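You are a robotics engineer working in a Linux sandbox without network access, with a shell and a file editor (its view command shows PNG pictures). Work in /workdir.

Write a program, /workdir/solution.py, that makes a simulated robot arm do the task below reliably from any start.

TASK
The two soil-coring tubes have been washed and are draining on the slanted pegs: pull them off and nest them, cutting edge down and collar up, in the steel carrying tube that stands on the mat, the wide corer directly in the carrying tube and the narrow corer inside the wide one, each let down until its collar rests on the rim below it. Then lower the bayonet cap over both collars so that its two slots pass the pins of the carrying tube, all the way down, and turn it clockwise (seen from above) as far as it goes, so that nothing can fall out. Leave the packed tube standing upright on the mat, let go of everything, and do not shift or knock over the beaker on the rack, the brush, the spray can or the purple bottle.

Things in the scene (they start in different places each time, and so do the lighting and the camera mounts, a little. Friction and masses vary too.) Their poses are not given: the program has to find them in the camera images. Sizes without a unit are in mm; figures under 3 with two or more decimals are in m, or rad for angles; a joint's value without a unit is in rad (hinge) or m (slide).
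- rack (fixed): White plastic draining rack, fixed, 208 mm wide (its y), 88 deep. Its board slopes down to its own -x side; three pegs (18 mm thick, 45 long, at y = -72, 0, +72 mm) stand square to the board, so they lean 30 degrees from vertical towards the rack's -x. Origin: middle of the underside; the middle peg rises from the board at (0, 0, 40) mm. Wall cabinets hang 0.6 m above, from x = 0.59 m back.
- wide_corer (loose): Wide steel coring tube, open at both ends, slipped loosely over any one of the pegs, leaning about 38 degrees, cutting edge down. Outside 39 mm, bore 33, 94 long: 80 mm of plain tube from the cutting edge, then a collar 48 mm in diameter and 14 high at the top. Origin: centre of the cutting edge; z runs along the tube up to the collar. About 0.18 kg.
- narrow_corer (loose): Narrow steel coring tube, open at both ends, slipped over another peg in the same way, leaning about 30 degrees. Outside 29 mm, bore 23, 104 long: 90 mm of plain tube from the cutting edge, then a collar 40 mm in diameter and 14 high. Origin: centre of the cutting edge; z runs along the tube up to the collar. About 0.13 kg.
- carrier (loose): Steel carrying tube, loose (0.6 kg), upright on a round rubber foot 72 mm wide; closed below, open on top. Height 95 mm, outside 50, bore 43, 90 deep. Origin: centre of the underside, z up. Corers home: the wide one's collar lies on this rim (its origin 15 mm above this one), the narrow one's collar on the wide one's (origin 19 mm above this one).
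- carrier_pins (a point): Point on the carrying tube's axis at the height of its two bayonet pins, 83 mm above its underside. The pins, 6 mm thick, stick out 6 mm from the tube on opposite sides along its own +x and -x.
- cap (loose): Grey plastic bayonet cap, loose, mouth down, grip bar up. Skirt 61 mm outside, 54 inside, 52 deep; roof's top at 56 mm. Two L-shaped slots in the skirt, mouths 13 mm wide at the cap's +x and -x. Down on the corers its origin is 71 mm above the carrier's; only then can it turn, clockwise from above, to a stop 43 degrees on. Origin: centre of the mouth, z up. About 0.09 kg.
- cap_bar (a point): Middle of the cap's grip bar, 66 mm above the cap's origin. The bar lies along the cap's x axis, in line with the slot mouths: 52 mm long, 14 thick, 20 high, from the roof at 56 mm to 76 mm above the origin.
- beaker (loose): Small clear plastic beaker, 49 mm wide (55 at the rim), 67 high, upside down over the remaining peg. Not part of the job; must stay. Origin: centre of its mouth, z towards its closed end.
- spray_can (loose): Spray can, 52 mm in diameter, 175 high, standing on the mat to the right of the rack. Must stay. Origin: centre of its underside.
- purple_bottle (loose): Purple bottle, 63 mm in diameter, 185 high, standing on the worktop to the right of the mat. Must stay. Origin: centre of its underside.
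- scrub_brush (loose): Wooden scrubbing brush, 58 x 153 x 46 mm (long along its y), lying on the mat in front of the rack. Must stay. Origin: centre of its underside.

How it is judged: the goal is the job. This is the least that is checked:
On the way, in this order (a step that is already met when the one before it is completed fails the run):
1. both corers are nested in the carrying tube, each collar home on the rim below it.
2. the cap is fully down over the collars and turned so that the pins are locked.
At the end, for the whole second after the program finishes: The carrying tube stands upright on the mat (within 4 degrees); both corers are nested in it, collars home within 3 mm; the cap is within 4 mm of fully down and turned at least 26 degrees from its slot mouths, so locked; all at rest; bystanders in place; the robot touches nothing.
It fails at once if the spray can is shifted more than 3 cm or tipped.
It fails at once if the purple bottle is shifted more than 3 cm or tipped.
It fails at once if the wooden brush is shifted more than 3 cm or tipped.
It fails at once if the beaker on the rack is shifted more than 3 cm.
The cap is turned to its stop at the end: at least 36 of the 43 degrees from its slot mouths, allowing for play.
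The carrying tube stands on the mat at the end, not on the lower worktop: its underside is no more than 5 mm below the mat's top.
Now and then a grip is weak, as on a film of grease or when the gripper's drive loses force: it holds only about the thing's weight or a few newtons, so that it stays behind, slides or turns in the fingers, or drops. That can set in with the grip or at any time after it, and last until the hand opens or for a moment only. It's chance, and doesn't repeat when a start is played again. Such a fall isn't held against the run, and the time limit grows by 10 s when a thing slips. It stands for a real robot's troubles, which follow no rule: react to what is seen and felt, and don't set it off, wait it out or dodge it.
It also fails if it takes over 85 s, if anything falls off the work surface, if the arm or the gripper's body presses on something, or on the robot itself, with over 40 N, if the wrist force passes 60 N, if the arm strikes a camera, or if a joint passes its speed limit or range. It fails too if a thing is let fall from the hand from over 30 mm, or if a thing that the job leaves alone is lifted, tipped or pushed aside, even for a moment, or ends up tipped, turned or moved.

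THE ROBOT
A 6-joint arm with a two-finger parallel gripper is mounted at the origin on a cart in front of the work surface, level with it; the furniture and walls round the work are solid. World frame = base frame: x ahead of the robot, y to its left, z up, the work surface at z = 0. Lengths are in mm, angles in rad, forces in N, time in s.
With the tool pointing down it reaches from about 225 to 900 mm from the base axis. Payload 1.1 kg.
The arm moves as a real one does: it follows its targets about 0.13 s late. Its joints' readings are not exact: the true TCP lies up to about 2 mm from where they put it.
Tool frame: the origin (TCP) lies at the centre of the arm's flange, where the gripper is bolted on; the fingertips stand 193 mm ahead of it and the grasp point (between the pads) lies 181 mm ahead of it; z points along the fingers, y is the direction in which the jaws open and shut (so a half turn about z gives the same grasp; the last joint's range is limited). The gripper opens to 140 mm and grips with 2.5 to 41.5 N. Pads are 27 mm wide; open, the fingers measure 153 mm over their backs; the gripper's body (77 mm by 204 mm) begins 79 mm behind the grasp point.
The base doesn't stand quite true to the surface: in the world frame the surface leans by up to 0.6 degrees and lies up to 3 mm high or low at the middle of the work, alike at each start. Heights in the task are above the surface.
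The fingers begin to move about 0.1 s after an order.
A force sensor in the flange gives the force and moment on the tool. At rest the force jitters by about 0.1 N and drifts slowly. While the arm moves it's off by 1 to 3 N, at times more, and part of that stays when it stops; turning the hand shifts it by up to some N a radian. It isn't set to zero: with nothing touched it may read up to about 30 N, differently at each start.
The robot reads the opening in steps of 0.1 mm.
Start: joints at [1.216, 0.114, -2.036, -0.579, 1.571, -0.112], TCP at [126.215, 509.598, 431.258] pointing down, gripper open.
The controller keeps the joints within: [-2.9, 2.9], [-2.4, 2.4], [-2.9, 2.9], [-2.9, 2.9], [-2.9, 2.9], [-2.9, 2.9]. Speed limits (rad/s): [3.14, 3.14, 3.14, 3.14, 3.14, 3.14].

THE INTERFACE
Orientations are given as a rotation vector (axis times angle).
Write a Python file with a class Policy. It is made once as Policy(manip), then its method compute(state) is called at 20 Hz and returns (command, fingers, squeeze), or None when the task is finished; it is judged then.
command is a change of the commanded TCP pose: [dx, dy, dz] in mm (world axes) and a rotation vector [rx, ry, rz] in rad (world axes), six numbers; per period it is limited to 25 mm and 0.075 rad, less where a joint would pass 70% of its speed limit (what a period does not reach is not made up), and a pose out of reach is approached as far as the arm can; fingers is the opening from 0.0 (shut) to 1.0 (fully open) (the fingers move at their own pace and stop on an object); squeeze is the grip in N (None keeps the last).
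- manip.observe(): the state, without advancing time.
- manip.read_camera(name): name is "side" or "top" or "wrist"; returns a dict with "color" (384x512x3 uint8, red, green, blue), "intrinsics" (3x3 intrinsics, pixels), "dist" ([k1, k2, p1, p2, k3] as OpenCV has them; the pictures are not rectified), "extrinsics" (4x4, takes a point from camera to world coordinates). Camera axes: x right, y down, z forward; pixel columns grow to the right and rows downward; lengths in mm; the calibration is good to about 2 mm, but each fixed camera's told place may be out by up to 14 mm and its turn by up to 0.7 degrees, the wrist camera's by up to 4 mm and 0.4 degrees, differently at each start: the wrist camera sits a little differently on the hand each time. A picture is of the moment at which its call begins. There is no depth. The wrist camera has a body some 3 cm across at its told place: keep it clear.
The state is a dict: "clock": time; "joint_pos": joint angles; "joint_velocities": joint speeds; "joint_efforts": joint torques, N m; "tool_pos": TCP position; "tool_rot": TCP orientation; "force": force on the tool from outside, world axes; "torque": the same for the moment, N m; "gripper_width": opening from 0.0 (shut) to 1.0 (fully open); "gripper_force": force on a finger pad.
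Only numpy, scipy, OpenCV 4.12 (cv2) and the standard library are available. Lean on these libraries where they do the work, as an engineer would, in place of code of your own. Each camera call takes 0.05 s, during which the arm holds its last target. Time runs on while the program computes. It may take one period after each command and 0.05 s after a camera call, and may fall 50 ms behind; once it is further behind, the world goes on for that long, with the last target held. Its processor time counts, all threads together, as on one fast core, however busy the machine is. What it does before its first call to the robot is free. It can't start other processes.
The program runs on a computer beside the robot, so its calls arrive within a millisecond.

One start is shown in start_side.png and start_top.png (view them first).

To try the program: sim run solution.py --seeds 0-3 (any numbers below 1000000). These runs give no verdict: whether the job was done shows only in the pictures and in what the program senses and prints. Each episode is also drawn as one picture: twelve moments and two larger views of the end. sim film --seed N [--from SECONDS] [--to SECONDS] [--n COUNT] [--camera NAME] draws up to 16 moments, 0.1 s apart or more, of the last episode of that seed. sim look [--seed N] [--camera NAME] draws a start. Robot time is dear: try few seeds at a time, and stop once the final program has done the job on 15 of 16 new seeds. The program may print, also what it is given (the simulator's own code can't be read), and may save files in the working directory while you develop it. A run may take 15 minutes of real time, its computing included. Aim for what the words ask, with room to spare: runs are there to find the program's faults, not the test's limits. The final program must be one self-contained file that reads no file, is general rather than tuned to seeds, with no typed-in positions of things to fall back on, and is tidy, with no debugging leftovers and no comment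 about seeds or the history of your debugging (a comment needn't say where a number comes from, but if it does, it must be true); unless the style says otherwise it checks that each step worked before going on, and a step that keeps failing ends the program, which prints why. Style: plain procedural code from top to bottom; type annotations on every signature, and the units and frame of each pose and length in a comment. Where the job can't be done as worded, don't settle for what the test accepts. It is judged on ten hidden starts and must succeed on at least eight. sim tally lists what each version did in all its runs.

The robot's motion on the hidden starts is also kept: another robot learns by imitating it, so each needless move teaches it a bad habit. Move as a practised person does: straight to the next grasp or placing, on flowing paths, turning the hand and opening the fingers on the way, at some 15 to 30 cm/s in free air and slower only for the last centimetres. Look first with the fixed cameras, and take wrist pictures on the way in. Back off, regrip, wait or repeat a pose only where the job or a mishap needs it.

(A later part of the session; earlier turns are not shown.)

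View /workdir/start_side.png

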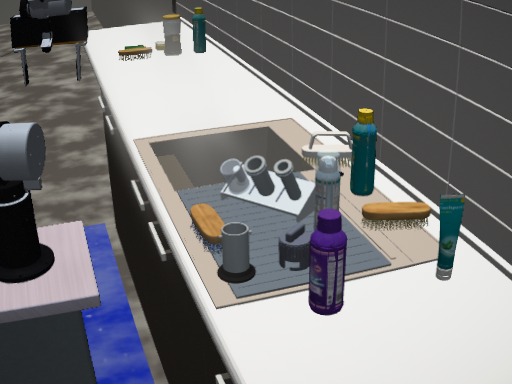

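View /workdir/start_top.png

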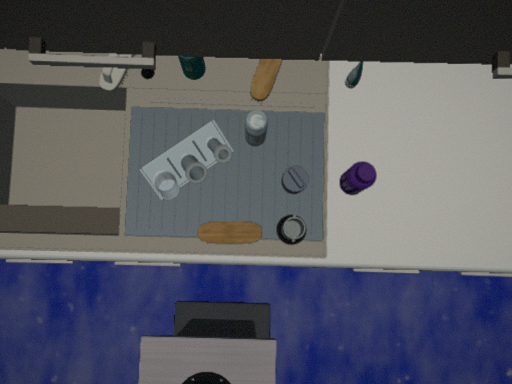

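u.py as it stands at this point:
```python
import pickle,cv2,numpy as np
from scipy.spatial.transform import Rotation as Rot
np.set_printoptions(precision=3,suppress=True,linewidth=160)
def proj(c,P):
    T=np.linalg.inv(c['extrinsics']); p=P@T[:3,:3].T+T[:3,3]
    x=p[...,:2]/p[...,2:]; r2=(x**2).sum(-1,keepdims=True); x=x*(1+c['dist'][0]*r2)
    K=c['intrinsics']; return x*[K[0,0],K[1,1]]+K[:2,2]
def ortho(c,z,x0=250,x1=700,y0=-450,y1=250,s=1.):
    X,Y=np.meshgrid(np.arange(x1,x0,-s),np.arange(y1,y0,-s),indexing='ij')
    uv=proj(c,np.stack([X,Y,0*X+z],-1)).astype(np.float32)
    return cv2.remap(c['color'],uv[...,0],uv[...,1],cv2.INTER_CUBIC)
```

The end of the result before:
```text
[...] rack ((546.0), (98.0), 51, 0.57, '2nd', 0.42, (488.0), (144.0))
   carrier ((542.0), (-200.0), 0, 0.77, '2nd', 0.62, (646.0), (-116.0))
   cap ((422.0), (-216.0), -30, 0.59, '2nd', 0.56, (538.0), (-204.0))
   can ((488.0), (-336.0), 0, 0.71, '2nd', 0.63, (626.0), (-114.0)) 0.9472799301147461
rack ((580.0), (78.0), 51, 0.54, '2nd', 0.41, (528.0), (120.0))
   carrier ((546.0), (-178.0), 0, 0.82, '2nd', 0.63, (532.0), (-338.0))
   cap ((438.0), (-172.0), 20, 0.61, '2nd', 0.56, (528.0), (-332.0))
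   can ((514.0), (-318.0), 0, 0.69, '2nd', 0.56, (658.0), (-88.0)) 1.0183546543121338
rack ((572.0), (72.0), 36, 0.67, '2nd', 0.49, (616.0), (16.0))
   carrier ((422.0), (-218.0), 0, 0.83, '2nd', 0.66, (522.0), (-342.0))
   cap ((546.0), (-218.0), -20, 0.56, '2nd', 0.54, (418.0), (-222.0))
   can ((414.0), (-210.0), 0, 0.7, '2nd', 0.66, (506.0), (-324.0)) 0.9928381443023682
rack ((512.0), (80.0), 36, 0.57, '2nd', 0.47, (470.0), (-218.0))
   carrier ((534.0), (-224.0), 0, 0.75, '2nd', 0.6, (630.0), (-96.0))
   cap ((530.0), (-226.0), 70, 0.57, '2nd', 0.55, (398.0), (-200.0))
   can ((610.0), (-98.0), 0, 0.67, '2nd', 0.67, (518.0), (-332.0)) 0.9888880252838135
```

```bash
cd /workdir; cat > fly.py <<'E'
import numpy as np, pickle
from scipy.spatial.transform import Rotation as Rot
def Rz(a): return Rot.from_euler('z',a,degrees=True)
def Ry(a): return Rot.from_euler('y',a,degrees=True)
DOWN=Rot.from_euler('x',180,degrees=True)
class Policy:
    def __init__(s, manip):
        s.m=manip; s.g=s.run(); s.log=[]; s.pics=[]
    def move(s,g,R,T,f=1.0):
        p=g-R.apply([0,0,181]); n=int(T*20); p0,R0=s.p,s.R; rv=(R*R0.inv()).as_rotvec()
        for i in range(1,n+1):
            u=i/n;u=u**3*(10-15*u+6*u*u)
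            pn=p0+(p-p0)*u;Rn=Rot.from_rotvec(rv*u)*R0
            c=np.r_[pn-s.p,(Rn*s.R.inv()).as_rotvec()];s.p,s.R=pn,Rn
            if i==n*2//3: s.snap()
            yield c,f,None
        for i in range(8): yield np.zeros(6),f,None
        s.snap()
    def snap(s):
        st=s.m.observe(); d={'state':st,'wrist':s.m.read_camera('wrist')}; d['after']=s.m.observe(); d['side']=s.m.read_camera('side'); s.pics.append(d)
    def run(s):
        s.p=s.st['tool_pos'].copy();s.R=Rot.from_rotvec(s.st['tool_rot'])
        s.snap()
        rack=np.array([566,70,0.]);Y=Rz(33)
        col=rack+Y.apply([0,-72,40])+(Y*Ry(-38)).apply([0,0,94]);ax=(Y*Ry(-38)).apply([0,0,1])
        R=Y*Ry(-38)*DOWN
        yield from s.move(col+ax*170,R,2.5)
        yield from s.move(col+ax*80,R,1,0.5)
        col=rack+Y.apply([0,0,40])+(Y*Ry(-30)).apply([0,0,104]);ax=(Y*Ry(-30)).apply([0,0,1])
        yield from s.move(col+ax*60,Y*Ry(-30)*Rz(45)*DOWN,1.5,0.5)
        yield from s.move(np.array([412,-170,230.]),Rz(0)*DOWN,2,0.3)
        yield from s.move(np.array([412,-170,150.]),Rz(-70)*DOWN,2,0.3)
        yield from s.move(np.array([542,-236,200.]),Rz(10)*DOWN,2,0.)
        yield from s.move(np.array([542,-236,150.]),Rz(70)*DOWN,2,0.6)
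    def compute(s, st):
        s.st=st
        r=next(s.g,None)
        s.log.append((st,s.p,s.R.as_rotvec()))
        if r is None: pickle.dump((s.log,s.pics),open('/workdir/d/fly.pkl','wb'))
        return r
E
sim run fly.py --seeds 0; cat > m.py <<'E'
from u import *
log,pics=pickle.load(open('d/fly.pkl','rb'))
ims=[p['wrist']['color'][...,::-1] for p in pics]
cv2.imwrite('d/a.png',np.vstack([np.hstack(ims[i*3:i*3+3]) for i in range(5)]))
ims=[p['side']['color'][...,::-1] for p in pics[2::2]]
cv2.imwrite('d/b.png',np.vstack([np.hstack(ims[i*3:i*3+3]) for i in range(2)]))
for p in pics:
    st=p['state'];T=np.eye(4);T[:3,:3]=Rot.from_rotvec(st['tool_rot']).as_matrix();T[:3,3]=st['tool_pos']
    H=np.linalg.inv(T)@p['wrist']['extrinsics'];print(st['clock'],p['after']['clock'],H[:3,3],Rot.from_matrix(H[:3,:3]).as_rotvec(),st['joint_pos'],st['gripper_width'])
for st,p,r in log[:130:2]+log[130::10]:
    print(round(st['clock'],3),p,st['tool_pos']-p,np.degrees((Rot.from_rotvec(st['tool_rot'])*Rot.from_rotvec(r).inv()).as_rotvec()),st['force'],st['torque'],round(st['gripper_width'],3))
E
python3 m.py
```

View /workdir/d/a.png

View /workdir/d/b.png

```text
seed 0: ran (18.6 s)
  peaks (forces smoothed over 0.04 s; joint_speed as a share of its limit): {'wrist_N': 2.74, 'joint_speed': 0.56}
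seed 0 drawn, picture: /workdir/pics/film_13_0.png
1 run
0.0 0.05 [75.191 12.291 19.684] [-0.209 -0.206  1.56 ] [ 1.216  0.114 -2.037 -0.578  1.571 -0.112] 1.0000716127184188
1.7 1.75 [75.192 12.292 19.682] [-0.209 -0.206  1.56 ] [ 0.052 -0.288 -2.674 -1.179  1.839 -0.738] 1.0000716127184188
3.1 3.15 [75.192 12.292 19.681] [-0.209 -0.206  1.56 ] [-0.55   0.021 -2.494 -1.27   2.162 -1.027] 1.0000716127184188
3.8 3.85 [75.192 12.29  19.682] [-0.209 -0.206  1.56 ] [-0.494  0.176 -2.493 -1.462  2.143 -0.961] 0.5010885133199656
4.7 4.75 [75.191 12.291 19.683] [-0.209 -0.206  1.56 ] [-0.428  0.358 -2.47  -1.657  2.118 -0.89 ] 0.5000358063592094
5.75 5.8 [75.192 12.291 19.683] [-0.209 -0.206  1.56 ] [-0.307  0.293 -2.487 -1.596  2.02  -1.264] 0.5000358063592094
6.8 6.85 [75.192 12.291 19.682] [-0.209 -0.206  1.56 ] [-0.22   0.257 -2.491 -1.561  1.938 -1.509] 0.5000358063592094
8.15 8.2 [75.192 12.292 19.682] [-0.209 -0.206  1.56 ] [-0.404  0.034 -2.392 -1.039  1.686 -0.907] 0.3000214838155257
9.4 9.45 [75.193 12.291 19.682] [-0.209 -0.206  1.56 ] [-0.515 -0.043 -2.263 -0.651  1.572 -0.515] 0.3000214838155257
10.75 10.8 [75.191 12.291 19.684] [-0.209 -0.206  1.56 ] [-0.515  0.058 -2.334 -0.824  1.57   0.236] 0.3000214838155257
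12.0 12.05 [75.193 12.291 19.68 ] [-0.209 -0.206  1.56 ] [-0.515  0.135 -2.372 -0.938  1.569  0.707] 0.3000214838155257
13.35 13.4 [75.191 12.292 19.684] [-0.209 -0.206  1.56 ] [-0.509  0.24  -2.111 -0.782  1.57  -0.144] 0.003158120882268691
14.6 14.65 [75.192 12.29  19.681] [-0.209 -0.206  1.56 ] [-0.504  0.314 -1.937 -0.681  1.572 -0.678] 0.003158120882268691
15.95 16.0 [75.193 12.29  19.683] [-0.209 -0.206  1.56 ] [-0.504  0.364 -1.967 -0.761  1.573 -1.322] 0.6000429676310514
17.2 17.25 [75.192 12.291 19.682] [-0.209 -0.206  1.56 ] [-0.504  0.397 -1.985 -0.812  1.573 -1.726] 0.6000429676310514
0.0 [126.117 509.22  430.515] [-0.019  0.05   0.003] [-0.002  0.002  0.003] [  7.585  14.676 -24.589] [ 0.382 -0.471 -0.163] 1.0
0.2 [126.589 507.992 430.44 ] [-0.494  1.273  0.092] [-0.061  0.044  0.082] [  7.217  14.634 -24.968] [ 0.384 -0.483 -0.156] 1.0
0.3 [128.232 503.716 430.177] [-2.169  5.401  0.632] [-0.231  0.18   0.352] [  7.156  14.753 -24.584] [ 0.387 -0.446 -0.158] 1.0
0.4 [131.583 494.995 429.642] [-4.804 12.173  1.412] [-0.469  0.386  0.782] [  7.003  15.148 -24.038] [ 0.403 -0.454 -0.161] 1.0
0.5 [136.996 480.91  428.776] [-7.974 20.619  1.883] [-0.874  0.669  1.327] [  7.21   15.315 -24.336] [ 0.403 -0.45  -0.153] 1.0
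0.6 [144.657 460.973 427.552] [-11.509  30.187   2.457] [-1.34   0.998  1.938] [  6.583  15.14  -24.568] [ 0.391 -0.431 -0.162] 1.0
0.7 [154.608 435.077 425.961] [-15.283  40.399   3.15 ] [-1.836  1.357  2.592] [  6.194  15.329 -24.347] [ 0.373 -0.404 -0.143] 1.0
0.8 [166.761 403.453 424.019] [-19.048  50.62    3.882] [-2.325  1.715  3.257] [  6.643  15.818 -24.882] [ 0.345 -0.392 -0.159] 1.0
0.9 [180.917 366.616 421.756] [-22.541  60.184   4.581] [-2.783  2.055  3.891] [  6.782  14.547 -24.542] [ 0.298 -0.363 -0.147] 1.0
1.0 [196.785 325.322 419.22 ] [-25.561  68.608   5.232] [-3.19   2.347  4.459] [  8.045  15.611 -25.179] [ 0.247 -0.311 -0.145] 1.0
1.1 [214.002 280.518 416.468] [-27.981  75.512   5.792] [-3.528  2.581  4.932] [  8.139  15.091 -24.347] [ 0.182 -0.28  -0.14 ] 1.0
1.2 [232.149 233.294 413.568] [-29.763  80.647   6.215] [-3.755  2.78   5.299] [  9.726  16.474 -24.395] [ 0.117 -0.247 -0.141] 1.0
1.3 [250.771 184.836 410.592] [-30.956  84.002   6.488] [-3.883  2.901  5.52 ] [  6.599  14.248 -23.907] [ 0.041 -0.186 -0.126] 1.0
1.4 [269.392 136.378 407.615] [-31.848  86.226   6.643] [-3.915  2.935  5.58 ] [  8.856  16.667 -24.058] [-0.032 -0.122 -0.123] 1.0
1.5 [287.539  89.154 404.715] [-32.248  87.133   6.662] [-3.869  2.886  5.491] [  9.528  15.795 -23.063] [-0.08  -0.057 -0.105] 1.0
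1.6 [304.757  44.35  401.963] [-31.759  85.702   6.593] [-3.751  2.755  5.246] [  9.194  15.576 -22.316] [-0.16   0.033 -0.1  ] 1.0
1.7 [320.625   3.056 399.427] [-30.283  81.339   6.719] [-3.56   2.499  4.831] [  9.477  13.708 -22.718] [-0.224  0.09  -0.078] 1.0
1.9 [334.781 -33.781 397.164] [-23.888  60.063   3.805] [-2.611  1.966  3.331] [  9.269  14.97  -22.388] [-0.148  0.254  0.007] 1.0
2.0 [346.933 -65.405 395.222] [-25.176  63.786   4.882] [-2.749  1.863  3.699] [  9.488  13.446 -21.49 ] [-0.25   0.253 -0.03 ] 1.0
2.1 [356.884 -91.301 393.631] [-21.862  56.49    4.436] [-2.424  1.69   3.151] [  9.491  12.921 -20.746] [-0.326  0.276 -0.065] 1.0
2.2 [ 364.546 -111.238  392.407] [-17.993  46.256   3.525] [-1.944  1.418  2.45 ] [  8.28   11.991 -21.643] [-0.352  0.316 -0.06 ] 1.0
2.3 [ 369.958 -125.323  391.542] [-14.169  35.685   2.706] [-1.444  1.075  1.767] [  9.858  13.601 -20.89 ] [-0.373  0.365 -0.061] 1.0
2.4 [ 373.31  -134.044  391.006] [-10.544  25.728   2.01 ] [-0.971  0.728  1.142] [ 10.027  12.286 -22.422] [-0.389  0.39  -0.055] 1.0
2.5 [ 374.953 -138.32   390.743] [-7.212 17.13   1.524] [-0.545  0.395  0.628] [  9.506  12.031 -21.853] [-0.401  0.408 -0.05 ] 1.0
2.6 [ 375.425 -139.548  390.668] [-4.411 10.655  1.286] [-0.225  0.121  0.265] [  9.737  11.886 -21.592] [-0.399  0.42  -0.049] 1.0
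2.7 [ 375.444 -139.599  390.665] [-2.8    7.13   1.156] [-0.041 -0.034  0.078] [  9.891  12.844 -22.065] [-0.397  0.439 -0.024] 1.0
2.8 [ 375.444 -139.599  390.665] [-2.24   6.081  1.169] [ 0.023 -0.099  0.037] [ 10.129  12.522 -21.862] [-0.386  0.444 -0.024] 1.0
2.9 [ 375.444 -139.599  390.665] [-2.064  5.878  1.218] [ 0.037 -0.122  0.039] [ 10.053  12.351 -21.626] [-0.373  0.443 -0.014] 1.0
3.0 [ 375.444 -139.599  390.665] [-1.956  5.752  1.205] [ 0.043 -0.125  0.034] [  9.811  12.028 -21.63 ] [-0.379  0.438 -0.022] 1.0
3.1 [ 375.498 -139.564  390.583] [-1.937  5.576  1.231] [ 0.048 -0.119  0.023] [ 10.005  12.908 -21.612] [-0.377  0.438 -0.023] 1.0
3.3 [ 376.681 -138.796  388.777] [-3.047  4.613  2.935] [ 0.055 -0.11   0.004] [  9.955  12.591 -21.78 ] [-0.372  0.453 -0.023] 1.0
3.4 [ 380.254 -136.475  383.323] [-6.327  2.165  8.058] [ 0.024 -0.189 -0.033] [  9.471  12.179 -21.201] [-0.38   0.447 -0.024] 0.903
3.5 [ 386.372 -132.502  373.986] [-10.45   -0.951  15.094] [-0.029 -0.291 -0.11 ] [  9.761  12.796 -21.429] [-0.375  0.449 -0.004] 0.755
3.6 [ 394.352 -127.32   361.809] [-13.815  -3.586  21.285] [-0.073 -0.367 -0.116] [  8.943  12.309 -21.954] [-0.384  0.441 -0.026] 0.599
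3.7 [ 403.007 -121.699  348.6  ] [-15.814  -5.087  24.467] [-0.061 -0.352 -0.111] [  9.635  11.775 -20.712] [-0.373  0.433 -0.029] 0.513
3.8 [ 410.986 -116.517  336.422] [-16.101  -4.909  23.431] [ 0.026 -0.196 -0.095] [ 10.175  11.849 -20.815] [-0.38   0.45  -0.021] 0.501
4.0 [ 417.104 -112.544  327.085] [-11.34   -1.546  14.316] [ 0.168  0.089 -0.057] [  8.51   12.808 -21.369] [-0.377  0.448 -0.022] 0.5
4.1 [ 420.678 -110.224  321.631] [-9.845 -0.431 13.806] [ 0.017 -0.234 -0.072] [ 10.074  11.742 -21.103] [-0.371  0.425 -0.018] 0.5
4.2 [ 421.861 -109.455  319.826] [-5.929  1.979  7.116] [ 0.084 -0.087 -0.047] [ 10.498  12.    -21.068] [-0.383  0.449 -0.031] 0.5
4.3 [ 421.914 -109.42   319.744] [-3.037  3.963  2.187] [ 0.119  0.002 -0.03 ] [ 10.207  12.294 -21.598] [-0.391  0.44  -0.034] 0.5
4.4 [ 421.914 -109.42   319.744] [-2.09   4.822  1.11 ] [ 0.088 -0.059 -0.023] [  9.25   12.505 -21.599] [-0.397  0.448 -0.021] 0.5
4.5 [ 421.914 -109.42   319.744] [-1.952  5.076  1.417] [ 0.046 -0.147 -0.027] [  9.954  12.317 -21.47 ] [-0.38   0.448 -0.018] 0.5
4.6 [ 421.914 -109.42   319.744] [-1.932  5.159  1.479] [ 0.037 -0.161 -0.028] [  9.897  12.463 -21.621] [-0.38   0.438 -0.024] 0.5
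4.7 [ 421.914 -109.39   319.751] [-1.919  5.186  1.485] [ 0.043 -0.161 -0.037] [  9.542  12.501 -21.476] [-0.381  0.446 -0.024] 0.5
4.9 [ 421.909 -108.689  319.907] [-1.859  4.567  1.136] [ 0.261 -0.077 -0.331] [  9.841  12.363 -21.701] [-0.38   0.456 -0.017] 0.5
5.0 [ 421.894 -106.387  320.419] [-1.778  2.497  0.571] [ 0.868  0.108 -1.239] [  9.693  12.156 -21.449] [-0.4    0.447 -0.024] 0.5
5.1 [ 421.864 -102.008  321.395] [-1.491 -0.792 -0.342] [ 1.755  0.334 -2.579] [  9.247  12.152 -22.048] [-0.387  0.426 -0.028] 0.5
5.2 [421.819 -95.482 322.848] [-1.116 -4.564 -1.124] [ 2.804  0.639 -4.13 ] [  9.666  11.327 -22.248] [-0.383  0.427 -0.037] 0.5
5.3 [421.761 -87.062 324.723] [-1.15  -7.982 -1.798] [ 3.829  0.935 -5.637] [ 10.459  12.148 -22.29 ] [-0.38   0.401 -0.038] 0.5
5.4 [421.694 -77.243 326.91 ] [ -1.135 -10.806  -2.385] [ 4.677  1.181 -6.881] [  8.76   13.461 -23.092] [-0.36   0.388 -0.037] 0.5
5.5 [421.622 -66.685 329.261] [ -1.111 -12.631  -2.751] [ 5.239  1.344 -7.696] [  8.262  12.233 -21.943] [-0.319  0.358 -0.029] 0.5
5.6 [421.55  -56.128 331.613] [ -1.103 -13.227  -2.832] [ 5.451  1.402 -7.987] [  8.542  13.403 -21.507] [-0.264  0.327 -0.027] 0.5
5.7 [421.482 -46.309 333.799] [ -1.115 -12.526  -2.619] [ 5.289  1.351 -7.717] [  8.53   13.406 -21.506] [-0.247  0.297 -0.023] 0.5
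5.9 [421.425 -37.889 335.675] [-1.285 -4.401 -0.497] [ 3.144  0.675 -4.411] [  8.101  13.289 -21.577] [-0.152  0.26  -0.009] 0.5
6.0 [421.38  -31.363 337.128] [-1.234 -6.39  -1.371] [ 3.486  0.864 -5.016] [  9.012  14.636 -21.907] [-0.15   0.255 -0.03 ] 0.5
6.1 [421.35  -26.984 338.103] [-1.27  -4.108 -0.887] [ 2.832  0.679 -4.027] [  7.987  15.157 -22.231] [-0.11   0.252 -0.008] 0.5
6.2 [421.334 -24.682 338.616] [-1.324 -0.561  0.033] [ 1.853  0.374 -2.547] [  7.411  14.415 -22.34 ] [-0.081  0.232 -0.011] 0.5
6.3 [421.33  -23.98  338.772] [-1.38   2.636  0.749] [ 0.941  0.114 -1.181] [  6.665  14.088 -22.806] [-0.059  0.225 -0.   ] 0.5
6.4 [421.329 -23.95  338.779] [-1.544  4.548  1.029] [ 0.374 -0.015 -0.34 ] [  7.122  14.421 -23.177] [-0.071  0.227 -0.001] 0.5
6.5 [421.329 -23.95  338.779] [-1.655  5.111  1.043] [ 0.171 -0.046 -0.055] [  7.157  14.721 -22.868] [-0.068  0.23  -0.004] 0.5
6.6 [421.329 -23.95  338.779] [-1.708  5.161  1.001] [ 0.119 -0.045  0.007] [  7.23   14.322 -22.776] [-0.064  0.23  -0.016] 0.5
6.7 [421.329 -23.95  338.779] [-1.741  5.165  0.996] [ 0.108 -0.043  0.019] [  7.201  14.575 -22.834] [-0.059  0.233 -0.008] 0.5
6.8 [421.328 -23.972 338.79 ] [-1.764  5.192  1.001] [ 0.106 -0.048  0.033] [  7.183  14.659 -22.553] [-0.067  0.23  -0.011] 0.5
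7.0 [421.294 -24.499 339.05 ] [-1.756  5.726  0.767] [ 0.093 -0.165  0.308] [  7.141  15.018 -22.862] [-0.059  0.233 -0.013] 0.5
7.1 [421.18  -26.295 339.938] [-1.665  7.499 -0.09 ] [ 0.042 -0.512  1.187] [  7.231  14.982 -22.711] [-0.066  0.231 -0.006] 0.403
7.2 [420.951 -29.867 341.704] [-1.581 10.769 -1.602] [ 0.003 -1.038  2.602] [  7.212  15.212 -22.989] [-0.03   0.222 -0.004] 0.314
7.7 [417.957 -76.743 364.885] [-0.748 26.715 -9.972] [-0.329 -4.513 10.886] [  8.419  15.312 -24.122] [ 0.059  0.133 -0.012] 0.3
8.3 [ 413.844 -141.128  396.723] [-1.287 19.008 -4.525] [-0.354 -3.304  7.185] [ 11.909  11.813 -23.315] [ 0.146 -0.157 -0.059] 0.3
8.8 [ 412.035 -169.451  410.729] [-1.891 10.585 -1.414] [-0.108 -1.199  2.588] [ 12.065  10.608 -24.835] [ 0.101 -0.304 -0.077] 0.3
9.3 [ 412. -170.  411.] [-1.844  5.482  0.879] [-0.003 -0.107  0.018] [ 11.468  10.077 -24.678] [ 0.102 -0.316 -0.078] 0.3
9.9 [ 412.    -170.     404.686] [-1.553  5.175  6.852] [-0.095 -0.248  3.783] [ 11.017  10.531 -24.581] [ 0.096 -0.316 -0.065] 0.3
10.4 [ 412.    -170.     374.744] [-1.555  5.141 14.364] [-0.12  -0.177 10.782] [ 10.644   9.134 -24.011] [ 0.089 -0.236 -0.045] 0.3
11.0 [ 412.    -170.     341.529] [-1.454  5.033 11.001] [-0.166 -0.139  7.826] [ 10.253   6.025 -24.798] [ 0.104 -0.101  0.024] 0.3
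11.5 [ 412.    -170.     331.012] [-1.512  5.042  2.606] [-0.131 -0.048  1.08 ] [  8.491   5.515 -25.668] [ 0.151 -0.043  0.047] 0.3
12.0 [ 412.02  -170.01   331.008] [-1.83   5.22   1.156] [-0.126 -0.04  -0.026] [  8.749   5.489 -24.377] [ 0.148 -0.05   0.048] 0.3
12.6 [ 429.11  -178.687  337.581] [-12.6    10.321  -3.176] [-0.117 -0.035 -6.335] [  9.106   6.604 -24.219] [ 0.144 -0.04   0.042] 0.003
13.1 [ 483.084 -206.089  358.34 ] [-23.369  15.388  -7.356] [ -0.115  -0.07  -12.97 ] [ 10.757   8.33  -25.514] [ 0.088 -0.15  -0.002] 0.003
13.7 [ 531.74  -230.791  377.054] [-15.641  11.369  -4.466] [-0.047 -0.088 -8.197] [ 11.445   9.715 -24.951] [ 0.084 -0.31  -0.058] 0.003
14.2 [ 542. -236.  381.] [-2.694  5.001  0.439] [-0.008 -0.099 -0.474] [ 11.393  11.224 -24.681] [ 0.123 -0.349 -0.085] 0.003
14.8 [ 542.    -236.     380.812] [-1.824  5.331  1.263] [ 0.005 -0.124 -0.224] [ 10.962  10.82  -24.895] [ 0.131 -0.34  -0.093] 0.003
15.3 [ 542.    -236.     371.116] [-1.404  5.11   6.879] [ 0.005 -0.164 -6.123] [ 10.958  11.398 -24.826] [ 0.134 -0.383 -0.105] 0.595
15.8 [ 542.    -236.     349.074] [-1.368  5.114  9.658] [ 0.06  -0.129 -9.661] [ 10.422  13.803 -24.454] [ 0.222 -0.436 -0.141] 0.6
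16.4 [ 542.    -236.     333.026] [-1.355  5.122  5.401] [ 0.098 -0.078 -4.789] [  7.565  13.691 -24.321] [ 0.32  -0.447 -0.146] 0.6
16.9 [ 542. -236.  331.] [-1.655  5.286  1.255] [ 0.105 -0.063 -0.064] [  8.394  14.858 -24.463] [ 0.342 -0.461 -0.156] 0.6
```

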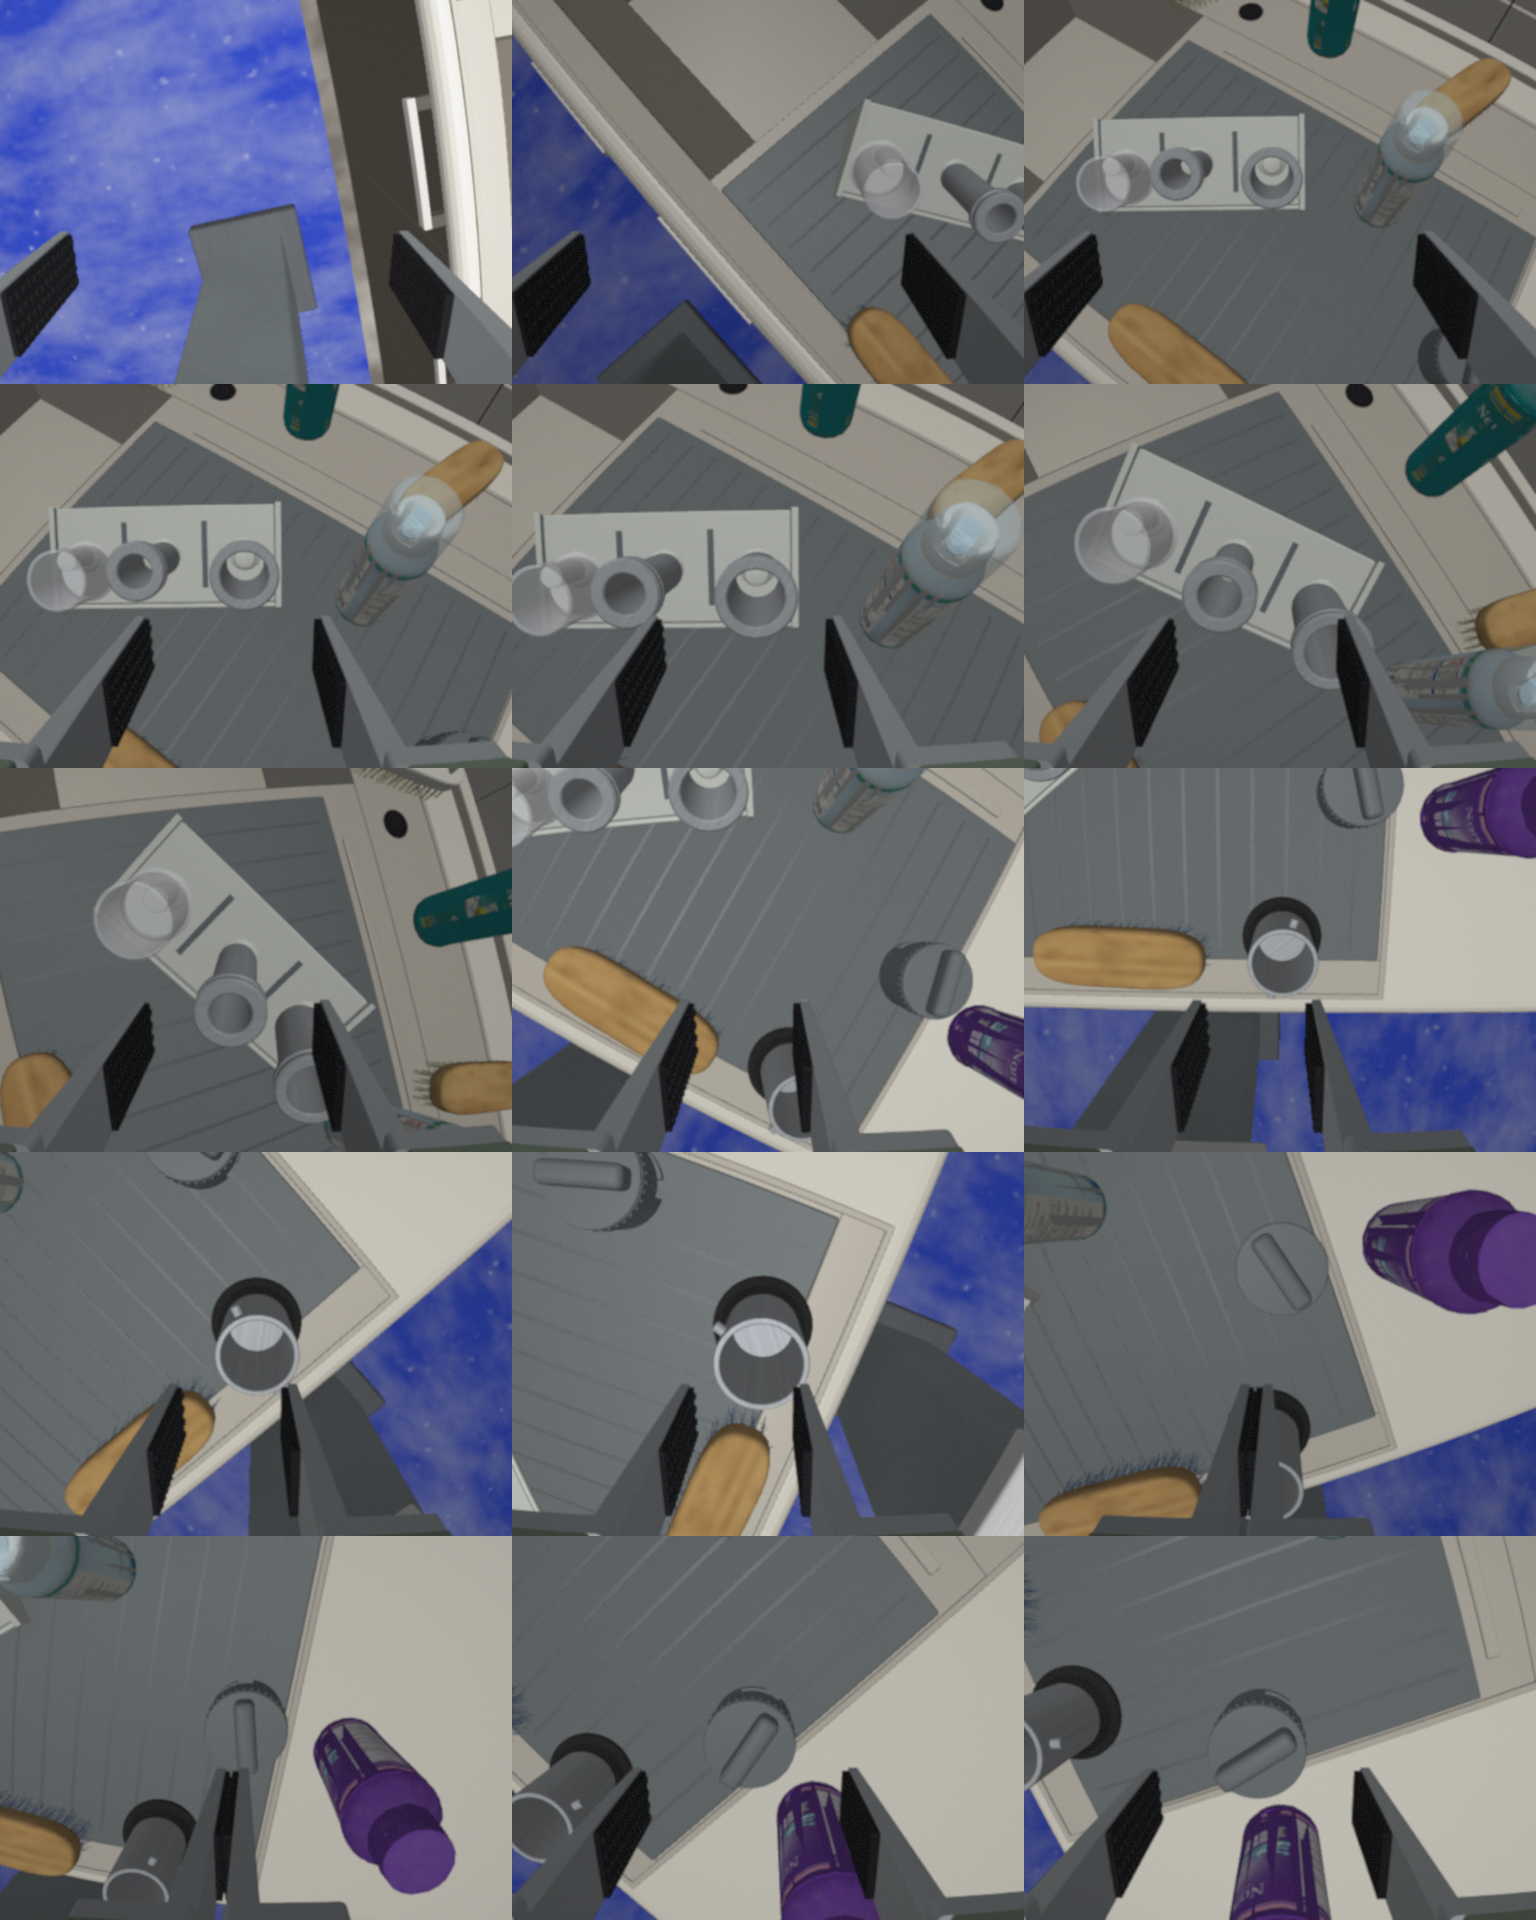

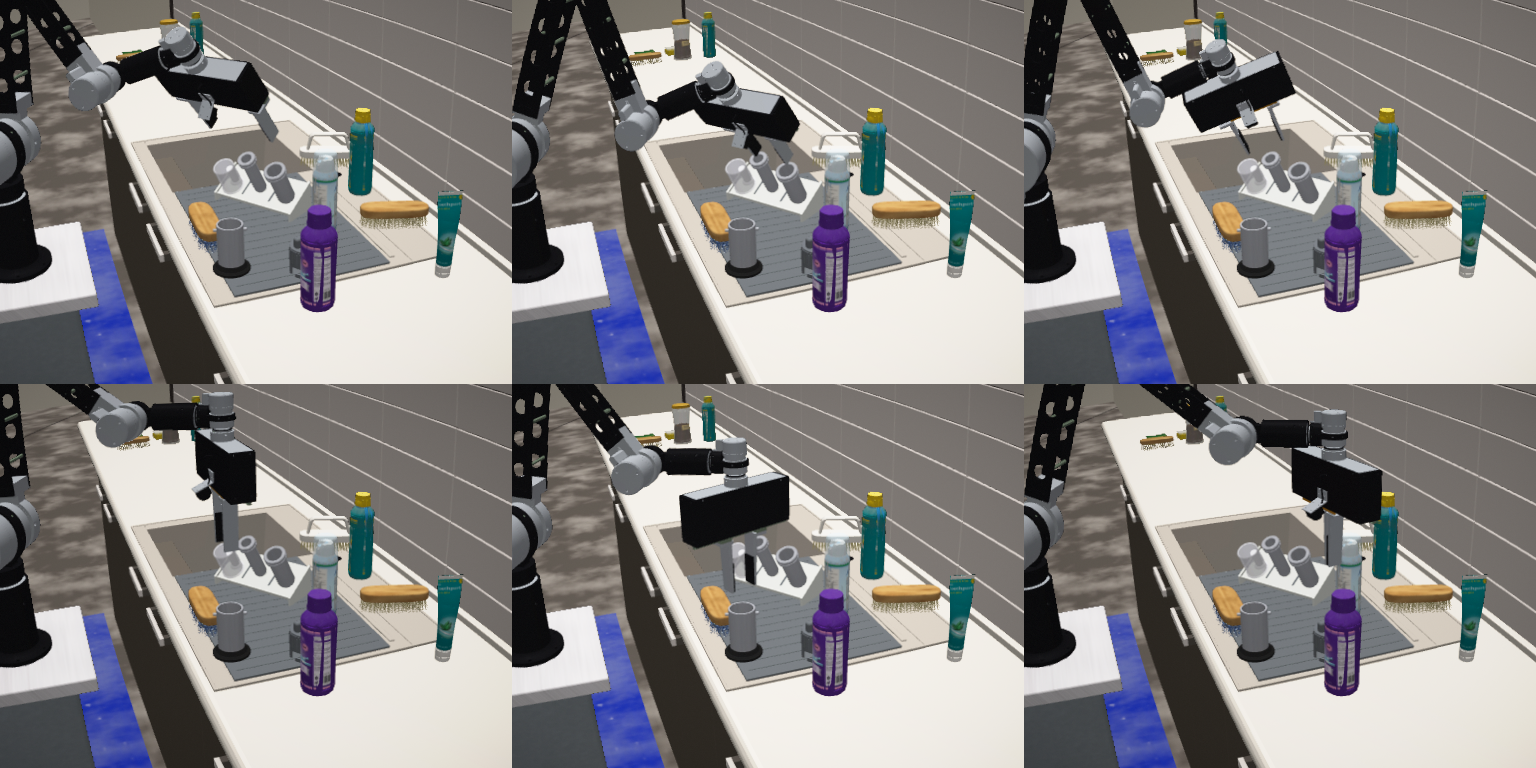

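```bash
cd /workdir; cat > m.py <<'E'
from u import *
from scipy.optimize import least_squares
log,pics=pickle.load(open('d/fly.pkl','rb'))
Q=np.array([l[0]['joint_pos'] for l in log]);P=np.array([l[0]['tool_pos'] for l in log]);R=Rot.from_rotvec([l[0]['tool_rot'] for l in log])
def E(a,q): return Rot.from_euler(a,q)
def fk(q,p):
    h,a,b,d,e,f,g,k,l=p
    R1=E('z',q[:,0]);R2=R1*E('y',q[:,1]);R3=R2*E('y',-q[:,2]);R4=R3*E('y',q[:,3])
    R5=R4*E('z',s5*(q[:,4]-np.pi/2));R6=R5*E('x',q[:,5])*E('y',np.pi/2)*E('z',np.pi)
    j2=R1.apply([g,0,h]);j3=j2+R2.apply([k,0,a]);j4=j3+R3.apply([l,0,b]);j5=j4+R4.apply([0,d,e])
    return j5+R6.apply([0,0,f]),R6,(j2,j3,j4,j5)
for s5 in (1,-1):
    r=least_squares(lambda p:(fk(Q,p)[0]-P).ravel(),[200,400,400,50,200,50,0,0,0])
    print(s5,r.x,np.abs(r.fun).max(),np.degrees((fk(Q,r.x)[1]*R.inv()).magnitude()).max())
print(np.abs([l[0]['joint_velocities'] for l in log]).max(0),Q.min(0),Q.max(0))
for i in (2,4,6,8,10):
    c=pics[i]
    cv2.imwrite(f'd/w{i}.png',cv2.resize(c['wrist']['color'][...,::-1],None,fx=3,fy=3,interpolation=cv2.INTER_CUBIC))
E
python3 m.py
```

View /workdir/d/w4.png

View /workdir/pics/film_13_0.png

```text
1 [245.5  436.75 380.19  58.68 153.83  40.21  -0.    -0.    -0.  ] 5.684341886080801e-13 7.5482247633005e-14
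-1 [151.413 412.852 332.902  60.462 173.913 -29.591   4.773   1.565 -21.82 ] 11.912454779825168 67.74300104341565
[1.757 0.623 0.769 0.882 0.741 1.289] [-0.55  -0.305 -2.674 -1.657  1.555 -1.726] [ 1.216  0.397 -1.937 -0.578  2.162  0.707]
```

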